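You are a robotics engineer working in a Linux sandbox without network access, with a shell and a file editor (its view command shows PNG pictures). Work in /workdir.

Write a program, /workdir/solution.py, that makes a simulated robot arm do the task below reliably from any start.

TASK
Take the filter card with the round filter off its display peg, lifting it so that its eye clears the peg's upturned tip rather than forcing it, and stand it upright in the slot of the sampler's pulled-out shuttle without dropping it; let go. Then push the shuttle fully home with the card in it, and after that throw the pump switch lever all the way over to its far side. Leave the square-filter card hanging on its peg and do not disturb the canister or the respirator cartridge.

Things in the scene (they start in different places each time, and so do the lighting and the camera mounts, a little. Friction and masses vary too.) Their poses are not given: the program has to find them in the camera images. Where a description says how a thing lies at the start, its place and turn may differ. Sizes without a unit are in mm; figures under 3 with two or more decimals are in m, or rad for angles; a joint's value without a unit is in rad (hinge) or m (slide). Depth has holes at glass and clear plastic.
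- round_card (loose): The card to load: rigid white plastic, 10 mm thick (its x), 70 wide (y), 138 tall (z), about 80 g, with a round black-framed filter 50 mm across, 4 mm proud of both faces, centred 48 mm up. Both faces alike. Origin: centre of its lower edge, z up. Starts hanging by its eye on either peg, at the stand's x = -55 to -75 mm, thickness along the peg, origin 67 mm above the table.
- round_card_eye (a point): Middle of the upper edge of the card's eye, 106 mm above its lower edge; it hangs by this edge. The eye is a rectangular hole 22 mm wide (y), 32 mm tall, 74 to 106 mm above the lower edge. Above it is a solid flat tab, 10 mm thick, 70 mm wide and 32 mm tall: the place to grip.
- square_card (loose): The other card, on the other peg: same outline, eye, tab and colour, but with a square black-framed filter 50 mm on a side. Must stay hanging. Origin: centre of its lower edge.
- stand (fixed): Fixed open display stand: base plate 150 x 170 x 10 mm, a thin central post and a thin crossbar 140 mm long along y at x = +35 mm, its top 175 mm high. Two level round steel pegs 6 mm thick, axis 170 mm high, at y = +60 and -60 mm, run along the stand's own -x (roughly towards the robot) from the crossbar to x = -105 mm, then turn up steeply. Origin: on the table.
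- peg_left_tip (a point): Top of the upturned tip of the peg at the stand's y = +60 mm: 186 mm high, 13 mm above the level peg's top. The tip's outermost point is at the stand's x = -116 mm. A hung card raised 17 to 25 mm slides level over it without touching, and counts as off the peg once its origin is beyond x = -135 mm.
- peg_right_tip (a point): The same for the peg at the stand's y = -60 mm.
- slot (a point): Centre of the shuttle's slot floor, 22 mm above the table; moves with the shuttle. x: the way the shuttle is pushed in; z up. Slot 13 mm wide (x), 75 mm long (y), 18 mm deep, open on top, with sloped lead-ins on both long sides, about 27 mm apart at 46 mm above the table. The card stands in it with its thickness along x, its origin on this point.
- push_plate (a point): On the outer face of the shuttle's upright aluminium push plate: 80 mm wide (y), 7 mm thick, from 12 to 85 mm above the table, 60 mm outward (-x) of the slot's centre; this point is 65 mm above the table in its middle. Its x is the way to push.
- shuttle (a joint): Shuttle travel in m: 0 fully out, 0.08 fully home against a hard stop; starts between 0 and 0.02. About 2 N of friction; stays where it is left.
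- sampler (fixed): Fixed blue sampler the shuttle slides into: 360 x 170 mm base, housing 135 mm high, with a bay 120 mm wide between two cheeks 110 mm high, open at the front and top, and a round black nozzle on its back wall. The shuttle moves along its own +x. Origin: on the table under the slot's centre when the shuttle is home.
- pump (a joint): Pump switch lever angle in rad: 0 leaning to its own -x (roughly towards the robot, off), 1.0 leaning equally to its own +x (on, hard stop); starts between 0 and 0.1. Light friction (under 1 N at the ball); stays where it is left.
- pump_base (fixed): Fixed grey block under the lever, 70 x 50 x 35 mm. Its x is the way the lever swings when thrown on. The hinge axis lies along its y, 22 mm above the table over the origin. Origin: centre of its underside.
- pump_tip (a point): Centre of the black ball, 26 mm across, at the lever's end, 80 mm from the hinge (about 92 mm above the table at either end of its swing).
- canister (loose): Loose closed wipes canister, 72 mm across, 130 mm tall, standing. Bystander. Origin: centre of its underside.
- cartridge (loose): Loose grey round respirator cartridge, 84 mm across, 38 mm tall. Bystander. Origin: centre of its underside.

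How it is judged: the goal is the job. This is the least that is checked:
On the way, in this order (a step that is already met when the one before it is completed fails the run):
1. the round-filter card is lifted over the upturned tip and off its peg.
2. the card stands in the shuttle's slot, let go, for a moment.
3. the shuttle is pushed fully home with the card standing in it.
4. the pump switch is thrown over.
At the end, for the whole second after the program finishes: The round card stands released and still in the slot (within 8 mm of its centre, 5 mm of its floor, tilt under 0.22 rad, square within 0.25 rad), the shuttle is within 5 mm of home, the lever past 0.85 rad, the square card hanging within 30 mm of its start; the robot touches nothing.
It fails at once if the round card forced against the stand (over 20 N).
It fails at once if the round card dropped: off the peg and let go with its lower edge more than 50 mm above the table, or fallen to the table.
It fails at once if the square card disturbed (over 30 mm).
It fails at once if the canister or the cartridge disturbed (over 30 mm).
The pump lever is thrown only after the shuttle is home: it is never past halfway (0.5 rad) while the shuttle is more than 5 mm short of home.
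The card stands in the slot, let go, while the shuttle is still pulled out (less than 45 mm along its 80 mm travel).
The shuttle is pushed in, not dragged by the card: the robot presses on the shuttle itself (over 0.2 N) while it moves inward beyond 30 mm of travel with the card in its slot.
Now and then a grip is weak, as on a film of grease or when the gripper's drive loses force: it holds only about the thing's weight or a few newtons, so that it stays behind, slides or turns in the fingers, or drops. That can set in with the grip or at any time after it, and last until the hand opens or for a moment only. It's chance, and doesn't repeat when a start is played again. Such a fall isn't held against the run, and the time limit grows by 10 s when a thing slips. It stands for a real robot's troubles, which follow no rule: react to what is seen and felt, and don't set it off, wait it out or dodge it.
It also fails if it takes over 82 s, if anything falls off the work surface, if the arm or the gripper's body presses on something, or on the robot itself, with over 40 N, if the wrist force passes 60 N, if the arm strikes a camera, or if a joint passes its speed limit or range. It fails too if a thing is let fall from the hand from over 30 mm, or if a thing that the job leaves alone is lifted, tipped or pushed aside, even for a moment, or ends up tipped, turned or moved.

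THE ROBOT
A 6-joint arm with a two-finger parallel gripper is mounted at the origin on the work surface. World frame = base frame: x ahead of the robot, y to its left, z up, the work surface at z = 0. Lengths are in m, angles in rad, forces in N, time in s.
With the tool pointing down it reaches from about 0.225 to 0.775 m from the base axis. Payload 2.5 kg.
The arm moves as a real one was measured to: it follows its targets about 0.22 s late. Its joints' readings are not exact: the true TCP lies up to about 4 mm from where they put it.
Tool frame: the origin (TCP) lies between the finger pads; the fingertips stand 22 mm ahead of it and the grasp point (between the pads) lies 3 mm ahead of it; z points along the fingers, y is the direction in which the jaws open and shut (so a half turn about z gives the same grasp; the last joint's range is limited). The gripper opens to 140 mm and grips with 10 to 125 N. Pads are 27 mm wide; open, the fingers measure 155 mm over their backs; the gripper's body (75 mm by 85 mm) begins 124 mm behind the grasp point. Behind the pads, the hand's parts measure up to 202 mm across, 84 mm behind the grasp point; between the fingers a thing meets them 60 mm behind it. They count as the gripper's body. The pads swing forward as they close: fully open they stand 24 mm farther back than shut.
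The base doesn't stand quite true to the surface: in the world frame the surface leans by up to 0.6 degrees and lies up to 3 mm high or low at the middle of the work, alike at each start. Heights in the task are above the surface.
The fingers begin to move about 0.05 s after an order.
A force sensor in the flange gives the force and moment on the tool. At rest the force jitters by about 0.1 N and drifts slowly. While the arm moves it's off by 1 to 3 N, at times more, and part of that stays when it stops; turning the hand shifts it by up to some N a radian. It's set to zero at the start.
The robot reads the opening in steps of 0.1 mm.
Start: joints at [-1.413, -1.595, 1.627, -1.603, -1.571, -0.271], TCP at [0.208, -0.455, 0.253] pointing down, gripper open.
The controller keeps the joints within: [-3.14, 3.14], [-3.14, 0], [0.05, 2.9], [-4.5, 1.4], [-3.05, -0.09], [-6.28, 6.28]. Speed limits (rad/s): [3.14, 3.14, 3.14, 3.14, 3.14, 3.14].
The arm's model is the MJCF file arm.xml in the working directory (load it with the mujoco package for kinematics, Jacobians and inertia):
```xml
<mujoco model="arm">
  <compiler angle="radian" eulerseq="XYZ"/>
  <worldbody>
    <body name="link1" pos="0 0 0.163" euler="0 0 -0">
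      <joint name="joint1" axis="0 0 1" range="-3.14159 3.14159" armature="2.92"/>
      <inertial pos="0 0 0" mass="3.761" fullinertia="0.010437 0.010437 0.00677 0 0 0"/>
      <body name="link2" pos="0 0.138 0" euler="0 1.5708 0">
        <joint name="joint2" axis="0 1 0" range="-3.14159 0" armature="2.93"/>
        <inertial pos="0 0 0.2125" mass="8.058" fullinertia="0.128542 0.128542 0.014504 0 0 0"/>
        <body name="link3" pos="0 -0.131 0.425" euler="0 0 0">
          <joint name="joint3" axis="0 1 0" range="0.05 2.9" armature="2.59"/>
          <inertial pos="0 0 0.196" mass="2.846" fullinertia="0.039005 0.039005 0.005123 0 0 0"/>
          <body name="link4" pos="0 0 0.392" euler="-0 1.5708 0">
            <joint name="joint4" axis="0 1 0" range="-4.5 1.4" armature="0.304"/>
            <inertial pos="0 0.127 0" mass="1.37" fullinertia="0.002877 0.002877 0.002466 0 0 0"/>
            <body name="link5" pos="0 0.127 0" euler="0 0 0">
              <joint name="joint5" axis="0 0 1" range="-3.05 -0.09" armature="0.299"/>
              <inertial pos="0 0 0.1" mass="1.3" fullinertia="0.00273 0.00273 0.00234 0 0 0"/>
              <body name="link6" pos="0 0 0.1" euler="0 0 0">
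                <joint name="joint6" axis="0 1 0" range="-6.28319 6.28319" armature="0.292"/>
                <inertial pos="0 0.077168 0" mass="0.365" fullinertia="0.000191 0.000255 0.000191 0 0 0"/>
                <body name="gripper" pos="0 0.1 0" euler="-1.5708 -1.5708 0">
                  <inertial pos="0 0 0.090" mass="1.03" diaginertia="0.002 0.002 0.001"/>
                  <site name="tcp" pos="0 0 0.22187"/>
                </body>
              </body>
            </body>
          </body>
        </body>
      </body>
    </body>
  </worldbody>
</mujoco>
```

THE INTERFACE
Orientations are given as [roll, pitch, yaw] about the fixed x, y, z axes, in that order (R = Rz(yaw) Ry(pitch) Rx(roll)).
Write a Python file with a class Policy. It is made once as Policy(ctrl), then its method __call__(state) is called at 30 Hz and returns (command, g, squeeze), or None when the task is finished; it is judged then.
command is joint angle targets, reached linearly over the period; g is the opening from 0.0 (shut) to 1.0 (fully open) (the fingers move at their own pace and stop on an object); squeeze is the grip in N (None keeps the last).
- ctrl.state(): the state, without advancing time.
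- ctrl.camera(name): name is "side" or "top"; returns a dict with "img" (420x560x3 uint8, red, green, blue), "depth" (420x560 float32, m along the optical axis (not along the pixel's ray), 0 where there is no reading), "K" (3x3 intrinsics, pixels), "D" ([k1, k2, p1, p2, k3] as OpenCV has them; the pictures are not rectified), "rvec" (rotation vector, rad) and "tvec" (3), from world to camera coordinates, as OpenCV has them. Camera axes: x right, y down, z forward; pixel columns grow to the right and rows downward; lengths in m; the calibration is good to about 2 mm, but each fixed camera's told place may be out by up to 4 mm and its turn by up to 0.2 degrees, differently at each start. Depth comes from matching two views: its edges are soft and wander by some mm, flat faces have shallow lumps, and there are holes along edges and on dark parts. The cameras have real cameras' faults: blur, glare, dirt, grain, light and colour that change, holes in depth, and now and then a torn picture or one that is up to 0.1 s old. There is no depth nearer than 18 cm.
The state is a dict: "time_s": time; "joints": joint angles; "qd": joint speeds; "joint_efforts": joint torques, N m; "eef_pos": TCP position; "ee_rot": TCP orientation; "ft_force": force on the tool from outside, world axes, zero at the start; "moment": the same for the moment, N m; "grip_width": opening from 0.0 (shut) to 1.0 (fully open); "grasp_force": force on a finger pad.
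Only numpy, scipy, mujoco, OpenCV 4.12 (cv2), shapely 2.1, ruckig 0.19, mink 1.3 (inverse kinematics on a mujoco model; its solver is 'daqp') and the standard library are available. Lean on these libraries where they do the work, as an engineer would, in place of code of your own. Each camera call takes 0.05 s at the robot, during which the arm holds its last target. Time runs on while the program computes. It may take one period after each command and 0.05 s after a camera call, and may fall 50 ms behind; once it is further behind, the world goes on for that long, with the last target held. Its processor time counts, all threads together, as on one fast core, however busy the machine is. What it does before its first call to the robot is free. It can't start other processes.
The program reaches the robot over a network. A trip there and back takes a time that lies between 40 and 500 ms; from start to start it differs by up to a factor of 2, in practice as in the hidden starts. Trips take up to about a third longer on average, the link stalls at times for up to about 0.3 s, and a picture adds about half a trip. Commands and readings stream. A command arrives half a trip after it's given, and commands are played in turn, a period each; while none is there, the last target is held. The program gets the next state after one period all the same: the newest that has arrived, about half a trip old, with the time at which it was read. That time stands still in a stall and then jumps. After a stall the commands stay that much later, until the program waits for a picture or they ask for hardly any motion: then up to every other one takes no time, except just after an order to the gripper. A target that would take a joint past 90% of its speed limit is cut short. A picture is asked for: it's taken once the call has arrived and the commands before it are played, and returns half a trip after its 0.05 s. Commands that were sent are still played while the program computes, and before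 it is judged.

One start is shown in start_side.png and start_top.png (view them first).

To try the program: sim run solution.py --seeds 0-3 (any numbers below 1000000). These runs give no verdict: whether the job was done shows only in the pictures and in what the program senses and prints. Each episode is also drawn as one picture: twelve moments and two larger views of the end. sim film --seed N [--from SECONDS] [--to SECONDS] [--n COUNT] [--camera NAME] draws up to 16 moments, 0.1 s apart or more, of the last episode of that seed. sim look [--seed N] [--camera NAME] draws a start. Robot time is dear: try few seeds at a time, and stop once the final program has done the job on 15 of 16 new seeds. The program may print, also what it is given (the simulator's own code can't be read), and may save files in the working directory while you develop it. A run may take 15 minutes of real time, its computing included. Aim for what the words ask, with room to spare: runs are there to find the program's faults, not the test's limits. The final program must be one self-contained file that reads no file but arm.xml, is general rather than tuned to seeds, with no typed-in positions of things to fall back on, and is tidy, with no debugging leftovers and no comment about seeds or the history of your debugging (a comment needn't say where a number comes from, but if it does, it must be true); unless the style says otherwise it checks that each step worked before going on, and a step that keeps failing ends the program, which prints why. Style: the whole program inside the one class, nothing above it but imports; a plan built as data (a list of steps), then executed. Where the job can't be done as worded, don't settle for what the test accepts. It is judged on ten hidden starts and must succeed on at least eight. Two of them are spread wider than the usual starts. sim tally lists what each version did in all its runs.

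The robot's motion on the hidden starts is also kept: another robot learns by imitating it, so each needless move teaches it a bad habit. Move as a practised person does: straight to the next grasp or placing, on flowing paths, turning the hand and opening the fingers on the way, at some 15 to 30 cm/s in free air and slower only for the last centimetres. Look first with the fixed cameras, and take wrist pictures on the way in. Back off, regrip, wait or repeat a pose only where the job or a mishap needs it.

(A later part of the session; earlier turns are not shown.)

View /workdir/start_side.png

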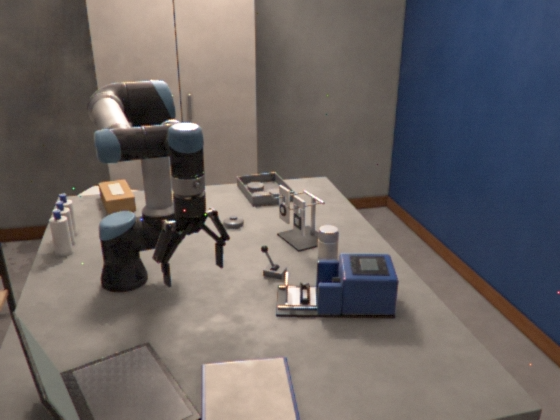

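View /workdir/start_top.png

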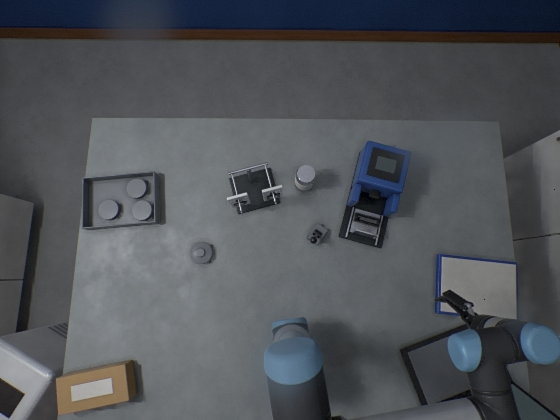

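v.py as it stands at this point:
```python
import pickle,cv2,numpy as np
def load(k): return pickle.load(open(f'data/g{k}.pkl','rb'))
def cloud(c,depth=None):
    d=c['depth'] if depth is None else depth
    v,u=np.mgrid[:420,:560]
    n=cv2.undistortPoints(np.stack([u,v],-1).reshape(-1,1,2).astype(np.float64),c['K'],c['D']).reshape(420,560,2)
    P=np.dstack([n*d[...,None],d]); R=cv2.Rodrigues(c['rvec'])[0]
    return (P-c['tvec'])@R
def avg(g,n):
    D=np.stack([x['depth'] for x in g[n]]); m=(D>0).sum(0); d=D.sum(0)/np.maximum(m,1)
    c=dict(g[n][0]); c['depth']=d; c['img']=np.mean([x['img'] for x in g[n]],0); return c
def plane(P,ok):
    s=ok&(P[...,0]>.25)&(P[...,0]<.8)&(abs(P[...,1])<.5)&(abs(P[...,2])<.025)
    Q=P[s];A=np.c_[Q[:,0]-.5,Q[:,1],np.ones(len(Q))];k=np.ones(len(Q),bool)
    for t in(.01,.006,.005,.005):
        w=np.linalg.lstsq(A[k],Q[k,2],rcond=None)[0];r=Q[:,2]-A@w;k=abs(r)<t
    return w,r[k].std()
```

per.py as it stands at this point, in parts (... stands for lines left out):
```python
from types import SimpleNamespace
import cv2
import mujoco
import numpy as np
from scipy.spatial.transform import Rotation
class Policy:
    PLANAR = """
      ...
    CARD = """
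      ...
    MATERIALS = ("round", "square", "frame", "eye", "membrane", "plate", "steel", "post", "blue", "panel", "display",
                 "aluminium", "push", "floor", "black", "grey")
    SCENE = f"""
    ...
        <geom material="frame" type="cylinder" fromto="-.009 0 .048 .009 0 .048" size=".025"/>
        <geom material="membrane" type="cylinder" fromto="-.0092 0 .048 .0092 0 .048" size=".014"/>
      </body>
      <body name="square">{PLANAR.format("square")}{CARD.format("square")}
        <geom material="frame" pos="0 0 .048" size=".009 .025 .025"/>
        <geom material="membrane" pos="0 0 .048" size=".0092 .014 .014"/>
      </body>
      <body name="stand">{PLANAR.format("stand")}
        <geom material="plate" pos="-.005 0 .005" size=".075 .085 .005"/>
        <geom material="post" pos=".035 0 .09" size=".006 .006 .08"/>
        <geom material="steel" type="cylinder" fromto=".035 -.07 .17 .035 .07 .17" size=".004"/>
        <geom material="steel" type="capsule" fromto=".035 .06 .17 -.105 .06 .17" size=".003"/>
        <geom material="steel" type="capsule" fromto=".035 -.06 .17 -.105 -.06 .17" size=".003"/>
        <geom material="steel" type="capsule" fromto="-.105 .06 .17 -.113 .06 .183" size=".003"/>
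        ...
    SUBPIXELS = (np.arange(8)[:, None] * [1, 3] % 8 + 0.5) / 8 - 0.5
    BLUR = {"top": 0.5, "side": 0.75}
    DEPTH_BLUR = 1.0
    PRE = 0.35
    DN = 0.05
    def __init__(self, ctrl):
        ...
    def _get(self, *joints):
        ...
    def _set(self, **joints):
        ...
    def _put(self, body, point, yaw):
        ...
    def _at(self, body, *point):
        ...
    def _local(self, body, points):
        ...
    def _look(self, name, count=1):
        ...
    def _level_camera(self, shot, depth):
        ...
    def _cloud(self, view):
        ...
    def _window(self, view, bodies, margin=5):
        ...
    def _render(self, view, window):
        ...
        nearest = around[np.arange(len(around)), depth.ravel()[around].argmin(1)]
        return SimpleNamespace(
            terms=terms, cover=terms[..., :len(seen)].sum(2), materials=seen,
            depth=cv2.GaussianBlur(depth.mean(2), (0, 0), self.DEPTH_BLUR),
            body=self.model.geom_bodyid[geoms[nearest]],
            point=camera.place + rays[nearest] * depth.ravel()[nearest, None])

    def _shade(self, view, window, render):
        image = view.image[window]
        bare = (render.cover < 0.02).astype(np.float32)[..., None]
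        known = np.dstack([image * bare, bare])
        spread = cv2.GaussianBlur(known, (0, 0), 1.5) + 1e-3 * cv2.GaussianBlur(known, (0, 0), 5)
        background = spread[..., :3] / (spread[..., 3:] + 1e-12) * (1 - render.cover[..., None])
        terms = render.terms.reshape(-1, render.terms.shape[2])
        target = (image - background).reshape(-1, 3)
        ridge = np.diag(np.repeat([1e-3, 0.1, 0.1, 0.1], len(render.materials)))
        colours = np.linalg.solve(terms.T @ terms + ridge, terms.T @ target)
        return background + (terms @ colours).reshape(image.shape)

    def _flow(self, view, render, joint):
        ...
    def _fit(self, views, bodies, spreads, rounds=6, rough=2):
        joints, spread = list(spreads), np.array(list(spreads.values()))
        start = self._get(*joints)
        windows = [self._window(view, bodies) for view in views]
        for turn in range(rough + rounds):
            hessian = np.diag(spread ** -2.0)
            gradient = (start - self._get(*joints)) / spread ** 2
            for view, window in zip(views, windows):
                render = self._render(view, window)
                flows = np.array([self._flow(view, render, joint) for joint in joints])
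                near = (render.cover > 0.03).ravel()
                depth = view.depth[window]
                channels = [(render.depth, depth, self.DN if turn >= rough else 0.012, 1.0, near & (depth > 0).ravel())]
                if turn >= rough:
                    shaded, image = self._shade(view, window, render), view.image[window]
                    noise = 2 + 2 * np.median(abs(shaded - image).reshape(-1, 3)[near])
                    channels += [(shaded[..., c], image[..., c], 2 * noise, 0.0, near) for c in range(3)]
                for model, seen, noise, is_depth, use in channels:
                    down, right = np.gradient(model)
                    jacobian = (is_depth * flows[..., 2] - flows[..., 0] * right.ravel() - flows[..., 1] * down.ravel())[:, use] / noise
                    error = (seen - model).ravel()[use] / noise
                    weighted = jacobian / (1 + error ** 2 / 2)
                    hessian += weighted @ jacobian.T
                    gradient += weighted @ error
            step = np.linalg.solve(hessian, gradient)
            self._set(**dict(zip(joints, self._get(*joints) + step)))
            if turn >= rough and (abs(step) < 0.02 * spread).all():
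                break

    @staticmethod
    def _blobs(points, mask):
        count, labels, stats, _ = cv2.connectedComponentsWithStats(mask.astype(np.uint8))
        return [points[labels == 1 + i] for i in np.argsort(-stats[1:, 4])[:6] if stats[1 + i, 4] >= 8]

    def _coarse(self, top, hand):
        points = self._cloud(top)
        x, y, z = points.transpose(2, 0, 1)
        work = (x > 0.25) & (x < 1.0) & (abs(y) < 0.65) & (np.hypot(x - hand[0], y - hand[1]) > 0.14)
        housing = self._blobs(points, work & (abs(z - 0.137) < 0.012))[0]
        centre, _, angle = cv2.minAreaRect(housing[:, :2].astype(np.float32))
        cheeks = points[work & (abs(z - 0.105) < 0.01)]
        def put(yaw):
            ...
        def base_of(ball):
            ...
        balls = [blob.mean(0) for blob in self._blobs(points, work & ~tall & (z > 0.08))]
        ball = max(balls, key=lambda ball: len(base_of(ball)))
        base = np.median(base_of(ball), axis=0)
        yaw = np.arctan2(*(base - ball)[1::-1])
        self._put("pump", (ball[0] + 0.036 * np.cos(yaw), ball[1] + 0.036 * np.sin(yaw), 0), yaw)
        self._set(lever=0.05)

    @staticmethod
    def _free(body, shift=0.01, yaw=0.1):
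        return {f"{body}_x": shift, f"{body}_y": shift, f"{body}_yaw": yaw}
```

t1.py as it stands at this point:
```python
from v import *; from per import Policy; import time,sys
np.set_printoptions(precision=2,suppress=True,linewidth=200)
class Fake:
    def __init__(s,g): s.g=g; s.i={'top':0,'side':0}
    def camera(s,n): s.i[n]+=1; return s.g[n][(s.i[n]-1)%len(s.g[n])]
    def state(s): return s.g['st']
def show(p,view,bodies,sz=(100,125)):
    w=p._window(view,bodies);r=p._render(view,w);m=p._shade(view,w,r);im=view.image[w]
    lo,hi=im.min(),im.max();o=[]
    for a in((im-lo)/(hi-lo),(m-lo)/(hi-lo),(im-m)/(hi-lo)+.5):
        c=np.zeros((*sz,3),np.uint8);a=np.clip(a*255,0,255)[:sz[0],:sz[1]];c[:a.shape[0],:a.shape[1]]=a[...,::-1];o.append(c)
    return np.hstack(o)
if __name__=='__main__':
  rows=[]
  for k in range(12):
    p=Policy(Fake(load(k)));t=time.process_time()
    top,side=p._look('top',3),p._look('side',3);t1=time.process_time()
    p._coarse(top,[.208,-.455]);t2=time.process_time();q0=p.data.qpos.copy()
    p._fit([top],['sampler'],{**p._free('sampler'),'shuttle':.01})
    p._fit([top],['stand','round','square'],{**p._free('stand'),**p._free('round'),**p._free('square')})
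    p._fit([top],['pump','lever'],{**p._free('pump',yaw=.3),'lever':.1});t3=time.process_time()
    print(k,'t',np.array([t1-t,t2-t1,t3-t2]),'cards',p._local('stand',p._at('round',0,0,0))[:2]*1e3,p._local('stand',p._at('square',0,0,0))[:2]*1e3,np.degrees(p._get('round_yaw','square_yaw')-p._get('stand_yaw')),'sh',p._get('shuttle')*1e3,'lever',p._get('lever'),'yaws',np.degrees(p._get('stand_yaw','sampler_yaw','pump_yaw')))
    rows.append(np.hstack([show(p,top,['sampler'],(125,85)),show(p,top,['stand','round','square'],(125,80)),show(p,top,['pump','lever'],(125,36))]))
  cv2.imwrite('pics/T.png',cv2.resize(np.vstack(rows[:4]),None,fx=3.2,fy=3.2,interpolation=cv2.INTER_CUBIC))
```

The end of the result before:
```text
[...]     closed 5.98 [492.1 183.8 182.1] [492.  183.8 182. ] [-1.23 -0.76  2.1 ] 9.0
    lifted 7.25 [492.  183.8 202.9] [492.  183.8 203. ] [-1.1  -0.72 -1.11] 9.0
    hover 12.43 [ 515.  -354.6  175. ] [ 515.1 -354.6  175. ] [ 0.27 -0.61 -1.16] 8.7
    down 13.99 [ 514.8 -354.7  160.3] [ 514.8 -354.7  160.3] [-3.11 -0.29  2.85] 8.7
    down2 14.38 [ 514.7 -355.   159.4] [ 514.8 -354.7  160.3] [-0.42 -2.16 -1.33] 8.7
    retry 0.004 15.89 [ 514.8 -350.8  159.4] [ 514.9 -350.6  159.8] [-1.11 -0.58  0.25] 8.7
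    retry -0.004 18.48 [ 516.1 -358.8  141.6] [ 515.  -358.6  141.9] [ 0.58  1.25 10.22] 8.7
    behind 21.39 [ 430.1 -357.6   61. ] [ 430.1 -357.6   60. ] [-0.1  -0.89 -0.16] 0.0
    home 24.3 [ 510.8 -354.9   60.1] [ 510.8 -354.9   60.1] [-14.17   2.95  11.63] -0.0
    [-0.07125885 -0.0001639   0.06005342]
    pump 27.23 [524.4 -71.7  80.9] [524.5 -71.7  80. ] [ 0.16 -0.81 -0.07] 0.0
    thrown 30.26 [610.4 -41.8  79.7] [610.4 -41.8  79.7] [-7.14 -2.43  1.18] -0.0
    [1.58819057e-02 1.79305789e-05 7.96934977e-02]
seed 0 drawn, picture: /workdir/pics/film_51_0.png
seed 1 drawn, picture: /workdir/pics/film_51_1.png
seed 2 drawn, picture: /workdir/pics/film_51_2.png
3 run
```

```bash
cd /workdir; cat >> v.py <<'E'
def run(k):
    f=open(f'runs/r{k:03d}.pkl','rb');o=dict(pic=[],st=[],cmd=[])
    while 1:
        try:r=pickle.load(f)
        except Exception:break
        if r[0]=='pic':o['pic'].append((r[1],len(o['st']),r[2]))
        elif r[0]=='st':o['st'].append(r[1])
        else:o['cmd'].append(r[1:])
    return o
def trace(k,t0=0,t1=99,name='F'):
    r=run(k);S=[s for s in r['st'] if t0<=s['time_s']<=t1];t=np.array([s['time_s'] for s in S])
    rows=[('F',np.array([s['ft_force'] for s in S]),15),('M',np.array([s['moment'] for s in S]),1.5),('pos',np.array([s['eef_pos'] for s in S])-[.4,0,0],.4),('w/g',np.array([[s['grip_width']*140,s['grasp_force'],0] for s in S]),40)]
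    W=1800;o=[]
    for n,Y,sc in rows:
        im=np.full((280,W,3),255,np.uint8);X=(t-t[0])/(t[-1]-t[0])*W
        for f in(-2/3,-1/3,0,1/3,2/3): y=int(140-f*140);cv2.line(im,(0,y),(W,y),(210,)*3);cv2.putText(im,f'{n} {f*sc:.2f}',(2,y),0,.4,0)
        for s in range(int(t[0])+1,int(t[-1])+1):x=int((s-t[0])/(t[-1]-t[0])*W);cv2.line(im,(x,0),(x,280),(220,)*3);cv2.putText(im,str(s),(x,275),0,.4,0)
        for j,c in enumerate([(0,0,255),(0,160,0),(255,0,0)]):cv2.polylines(im,[np.c_[X,140-Y[:,j]/sc*140].astype(np.int32)],False,c,1,cv2.LINE_AA)
        o.append(im)
    cv2.imwrite(f'pics/{name}.png',np.vstack(o))
def sheet(ks,groups,name='P',z=4):
    rows=[]
    for k in ks:
      r=run(k);ids=sorted({i for n,i,c in r['pic']})
      for cam in('side','top'):
        row=[]
        for gi in groups:
            im=np.zeros((110,90,3),np.uint8)
            L=[c for n,i,c in r['pic'] if gi<len(ids) and i==ids[gi] and n==cam]
            if L:
                c=L[0];p=r['st'][ids[gi]-1]['eef_pos']-[0,0,.05]
                u,v=cv2.projectPoints(p[None],c['rvec'],c['tvec'],c['K'],c['D'])[0].ravel()
                im=cv2.getRectSubPix(np.mean([x['img'] for x in L],0).astype(np.uint8),(90,110),(round(u),round(v)))[...,::-1]
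            row.append(im)
        rows.append(np.hstack(row))
    cv2.imwrite(f'pics/{name}.png',cv2.resize(np.vstack([np.hstack(rows[i:i+2]) for i in range(0,len(rows),2)]),None,fx=z,fy=z,interpolation=cv2.INTER_CUBIC))
E
python -c "
from v import *
sheet([1,0,2],[1,2,3],z=3.6);trace(1,name='F');trace(2,name='G')"
```

View /workdir/pics/P.png

View /workdir/pics/F.png

View /workdir/pics/G.png

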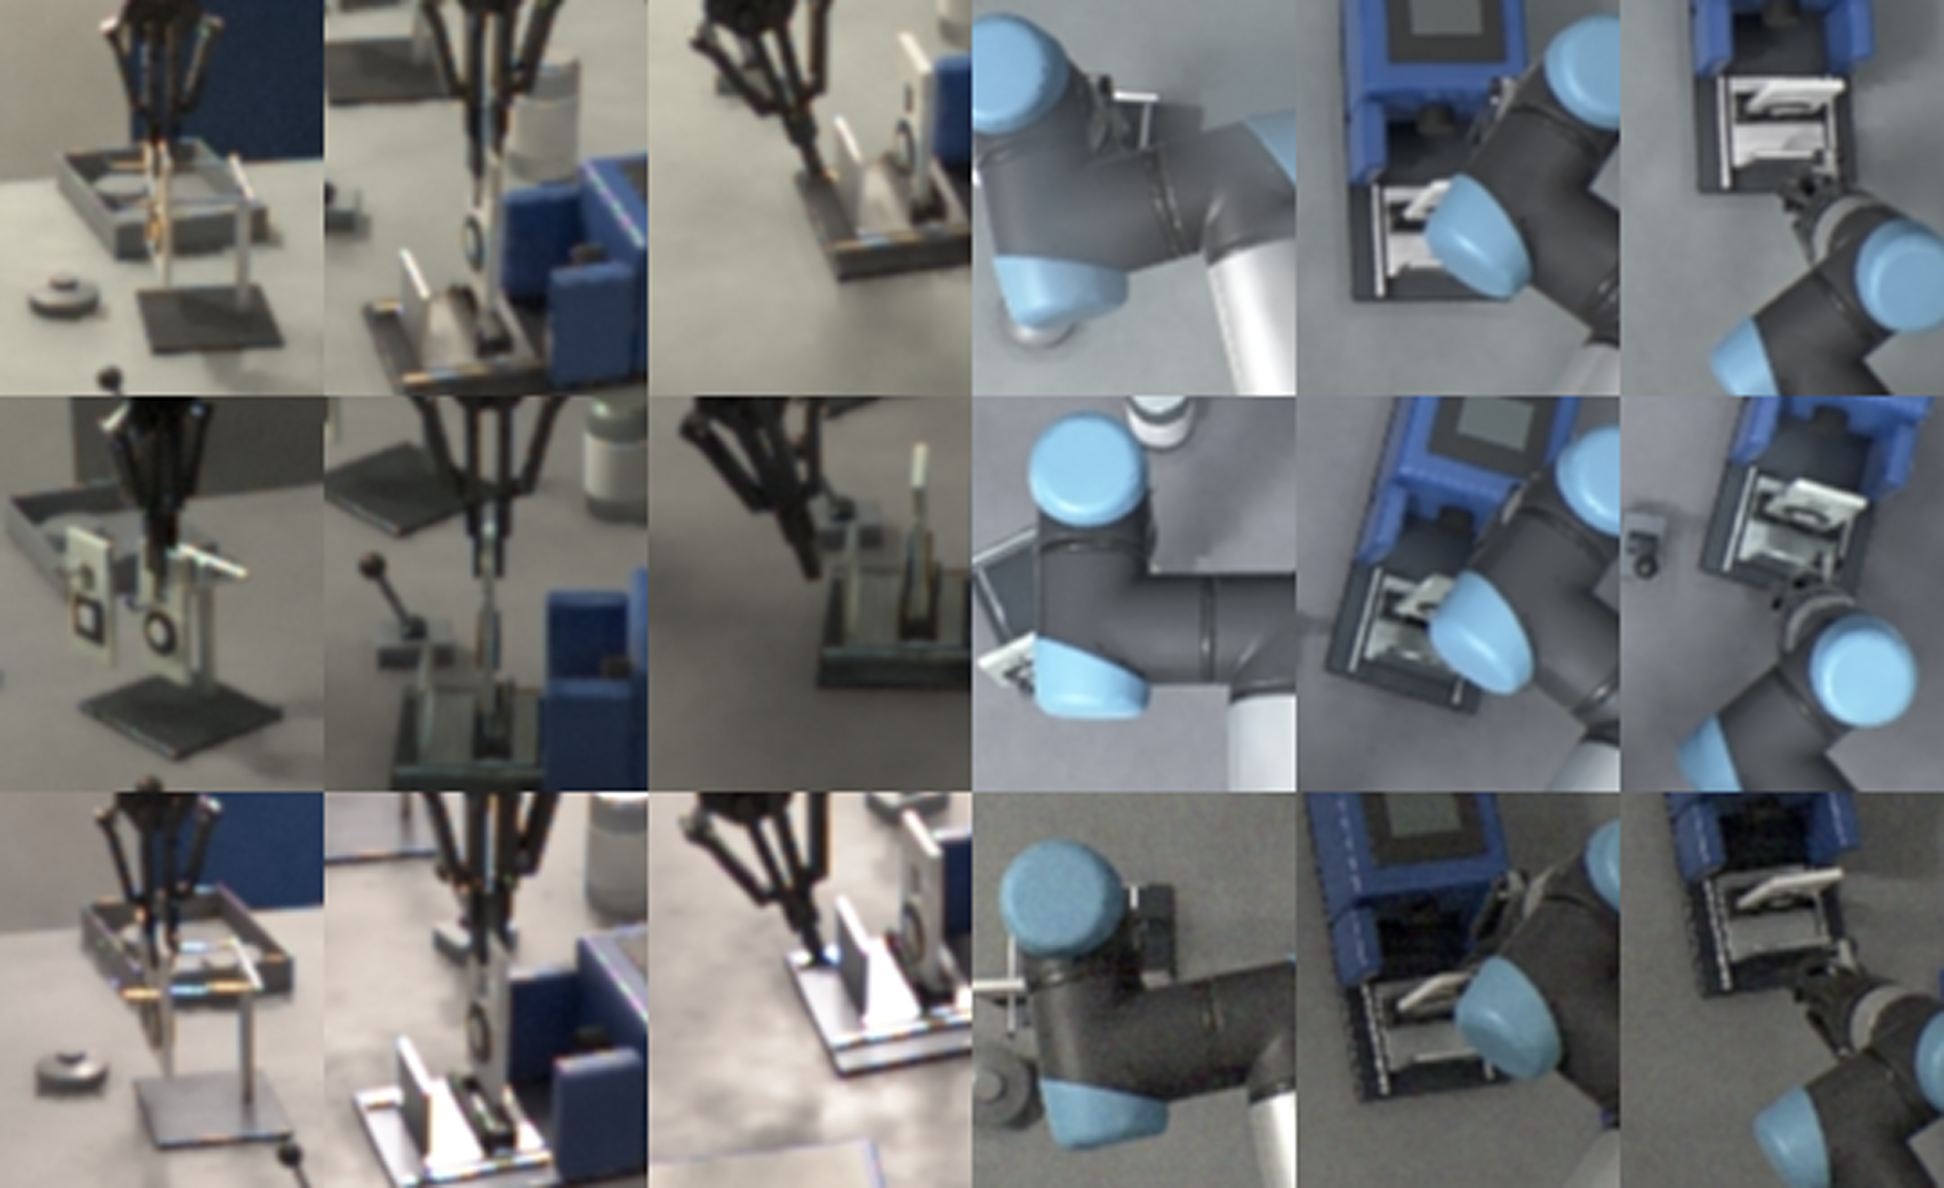

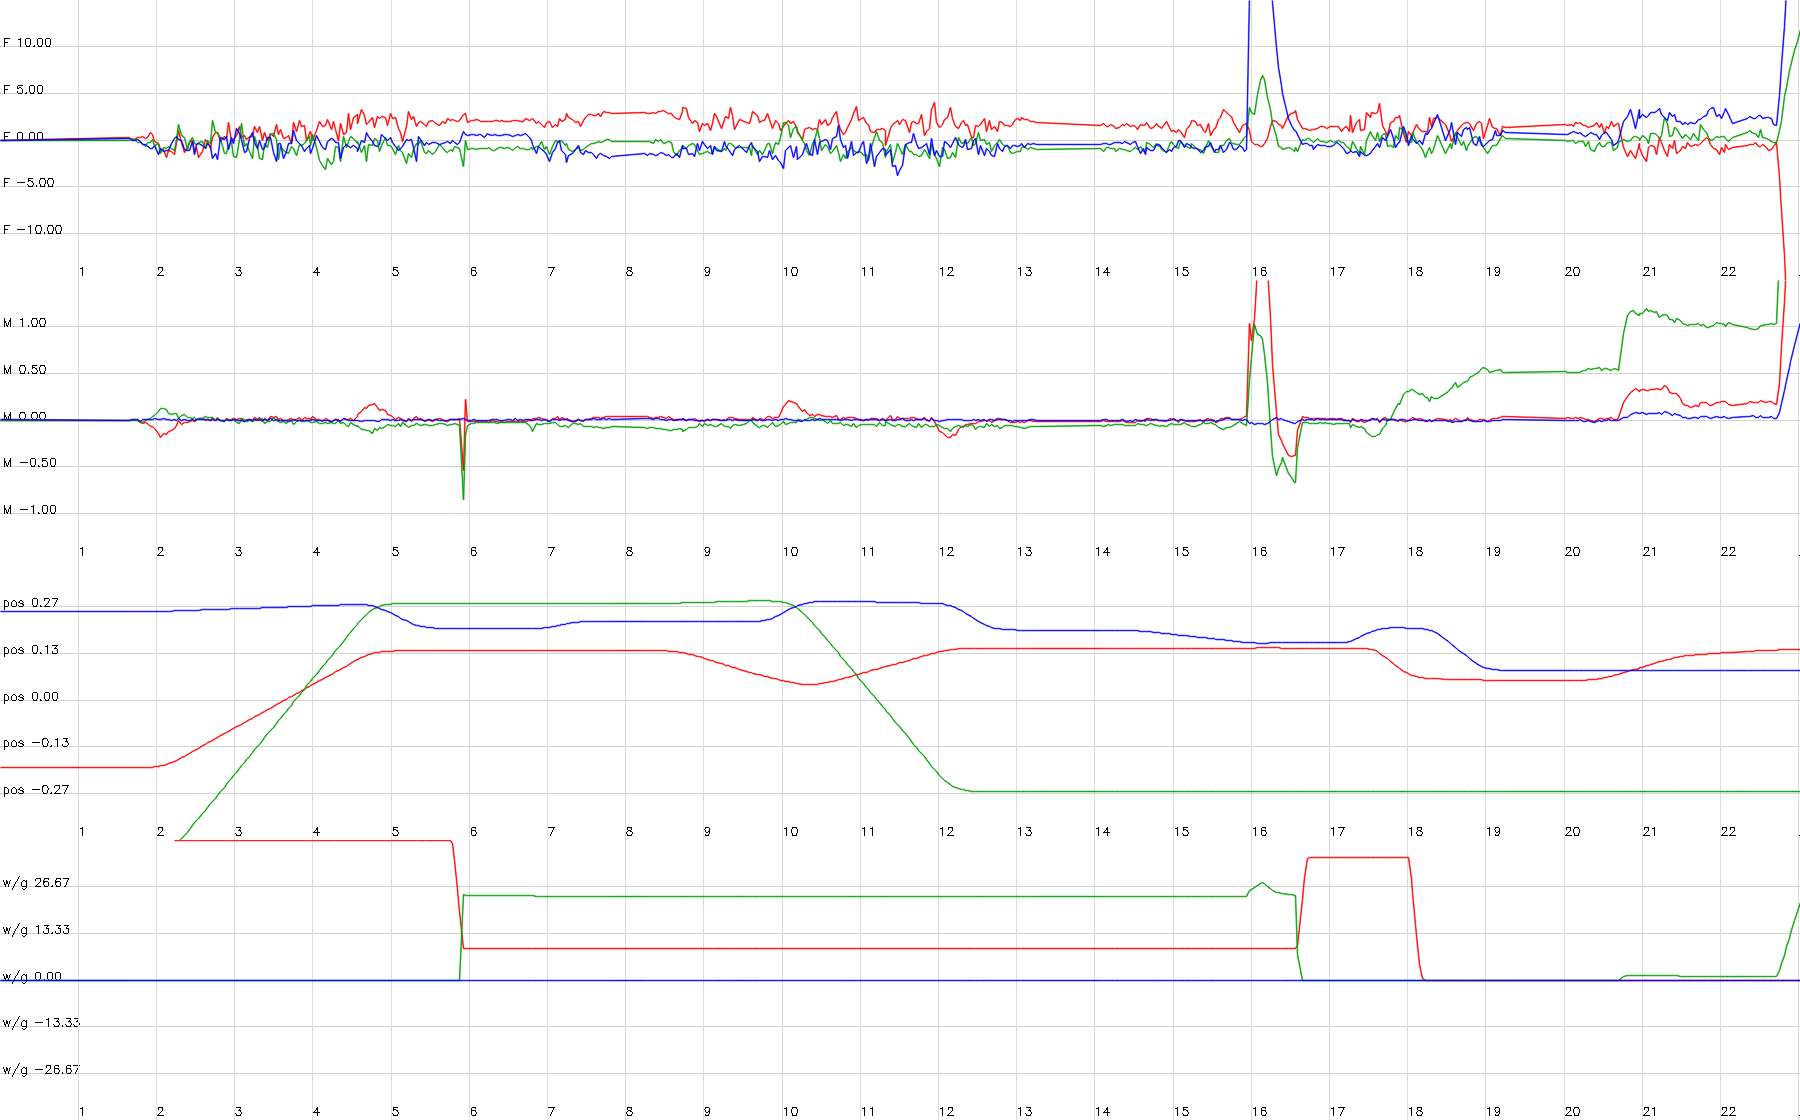

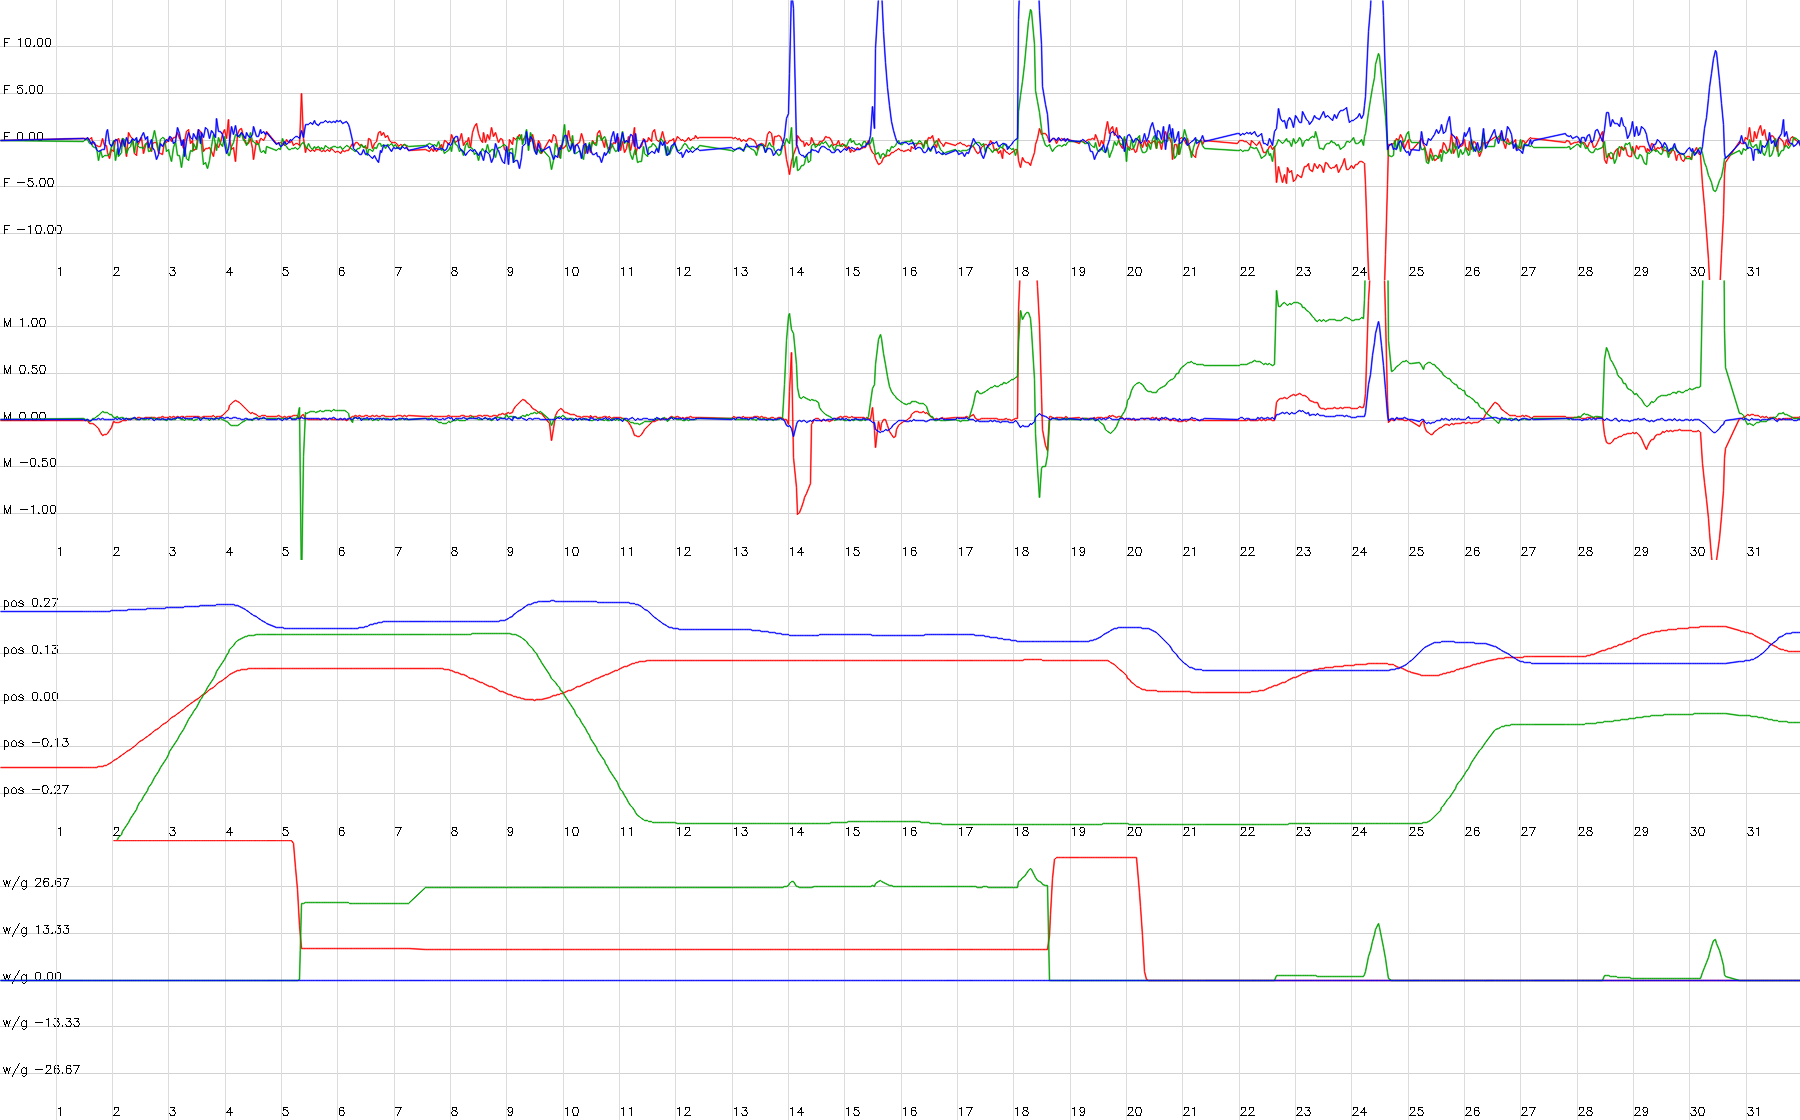

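```bash
cd /workdir; python - <<'E'
s=open('per.py').read()
s=s.replace('''      <body name="stand">''','''      <body name="hand">{PLANAR.format("hand")}
        <geom material="hand" pos=".009 0 .033" size=".004 .0135 .033"/>
        <geom material="hand" pos="-.009 0 .033" size=".004 .0135 .033"/>
      </body>
      <body name="stand">''').replace('"grey")','"grey", "hand")')
s=s.replace('''                near = (render.cover > 0.03).ravel()
                depth = view.depth[window]
''','''                depth = view.depth[window]
                near = ((render.cover > 0.03) & ~self._hidden(view, window, render)).ravel()
''')
s=s.replace('''    def _shade(self''','''    @staticmethod
    def _hidden(view, window, render):
        depth = view.depth[window]
        front = (depth > 0) & (depth < cv2.erode(render.depth, np.ones((5, 5))) - 0.04)
        return cv2.dilate(front.astype(np.uint8), np.ones((5, 5), np.uint8)) > 0

    def _shade(self''')
s=s.replace('''        terms = render.terms.reshape(-1, render.terms.shape[2])
''','''        terms = render.terms.reshape(-1, render.terms.shape[2])
        shown = terms * ~self._hidden(view, window, render).reshape(-1, 1)
''').replace("np.linalg.solve(terms.T @ terms + ridge, terms.T @ target)","np.linalg.solve(shown.T @ terms + ridge, shown.T @ target)")
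open('per.py','w').write(s)
E
cat > t5.py <<'E'
from t1 import *
from scipy.spatial.transform import Rotation as Ro
rows=[]
for k in (1,0,2):
    r=run(k);ids=sorted({i for n,i,c in r['pic']})
    def views(gi):
        g={n:[c for m,i,c in r['pic'] if m==n and i==ids[gi]] for n in('top','side')};p.ctrl=Fake(g)
        return p._look('top',len(g['top'])),p._look('side',len(g['side']))
    p=Policy(None);p._set(hand_z=-.5);top,side=views(0);p._coarse(top,[.208,-.455])
    p._fit([top],['sampler'],{**p._free('sampler'),'shuttle':.01})
    sh=dict(table_x=.01,table_y=.01,table_z=.003)
    for i in range(2):p._fit([side],['sampler'],sh)
    side.camera.place-=p._get(*sh);print('off',p._get(*sh)*1e3);p._put('table',(0,0,0),0)
    top,side=views(2);goal=r['cmd'][ids[2]-2][1]
    for vs in([top],[side],[top,side]):
        p._put('hand',goal[:3],goal[3]);p._put('round',goal[:3]-[0,0,.115],goal[3]);p._set(round_roll=0)
        p._fit([side],['hand'],dict(hand_x=.005,hand_y=.003,hand_z=.005));h=p._local('shuttle',p._at('hand',0,0,0))
        p._fit(vs,['round'],dict(round_x=.005,round_y=.005,round_z=.005,round_roll=.01),rough=2,rounds=8)
        print(k,[v.name for v in vs],'card',(p._local('shuttle',p._at('round',0,0,0))-[0,0,.06])*1e3,p._get('round_roll'),'hand',(h-[0,0,.175])*1e3)
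    row=[show(p,v,['round','hand'],(75,45)) for v in(top,side)]
    top,side=views(3);p._set(hand_z=-.5);p._put('round',p._at('shuttle',0,0,.022),goal[3]);s0=p._get('shuttle')
    p._fit([top,side],['round','shuttle'],dict(round_x=.005,round_y=.005,round_z=.005,round_roll=.01,round_pitch=.1,shuttle=.005))
    print('  standing',(p._local('shuttle',p._at('round',0,0,0))-[0,0,.022])*1e3,p._get('round_roll','round_pitch'),'shuttle moved',(p._get('shuttle')-s0)*1e3)
    rows.append(np.hstack(row))
cv2.imwrite('pics/T.png',cv2.resize(np.vstack(rows),None,fx=6.5,fy=6.5,interpolation=cv2.INTER_CUBIC))
trace(0,4,20)
E
python t5.py
```

View /workdir/pics/T.png

View /workdir/pics/F.png

```text
off [-3.99 -0.98 -1.81]
1 ['top'] card [-0.06 -1.02 -0.17] [-0.01] hand [-1.33 -0.03  9.17]
1 ['side'] card [ 1.45  3.13 -1.48] [0.02] hand [-1.33 -0.03  9.17]
1 ['top', 'side'] card [ 0.73 -0.65 -0.22] [0.] hand [-1.33 -0.03  9.17]
  standing [-1.11 -0.51  0.08] [-0.    0.01] shuttle moved [1.85]
off [  0.61 -16.66  -3.46]
0 ['top'] card [-4.15 -2.36  5.17] [-0.01] hand [-0.89 -8.85 11.28]
0 ['side'] card [-1.94  4.3  -3.67] [0.02] hand [-0.89 -8.85 11.28]
0 ['top', 'side'] card [-1.82 -2.38 -1.65] [0.] hand [-0.89 -8.85 11.28]
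  standing [ 3.16 -0.92  0.68] [-0.01 -0.02] shuttle moved [-2.13]
off [-1.76  5.38 -1.76]
2 ['top'] card [2.83 3.06 6.05] [-0.] hand [2.7  0.39 5.61]
2 ['side'] card [ 4.52  4.13 -2.41] [0.] hand [2.7  0.39 5.61]
2 ['top', 'side'] card [ 3.72  1.58 -0.83] [0.] hand [2.7  0.39 5.61]
  standing [-0.23 -3.86  0.63] [-0.01 -0.  ] shuttle moved [4.59]
```

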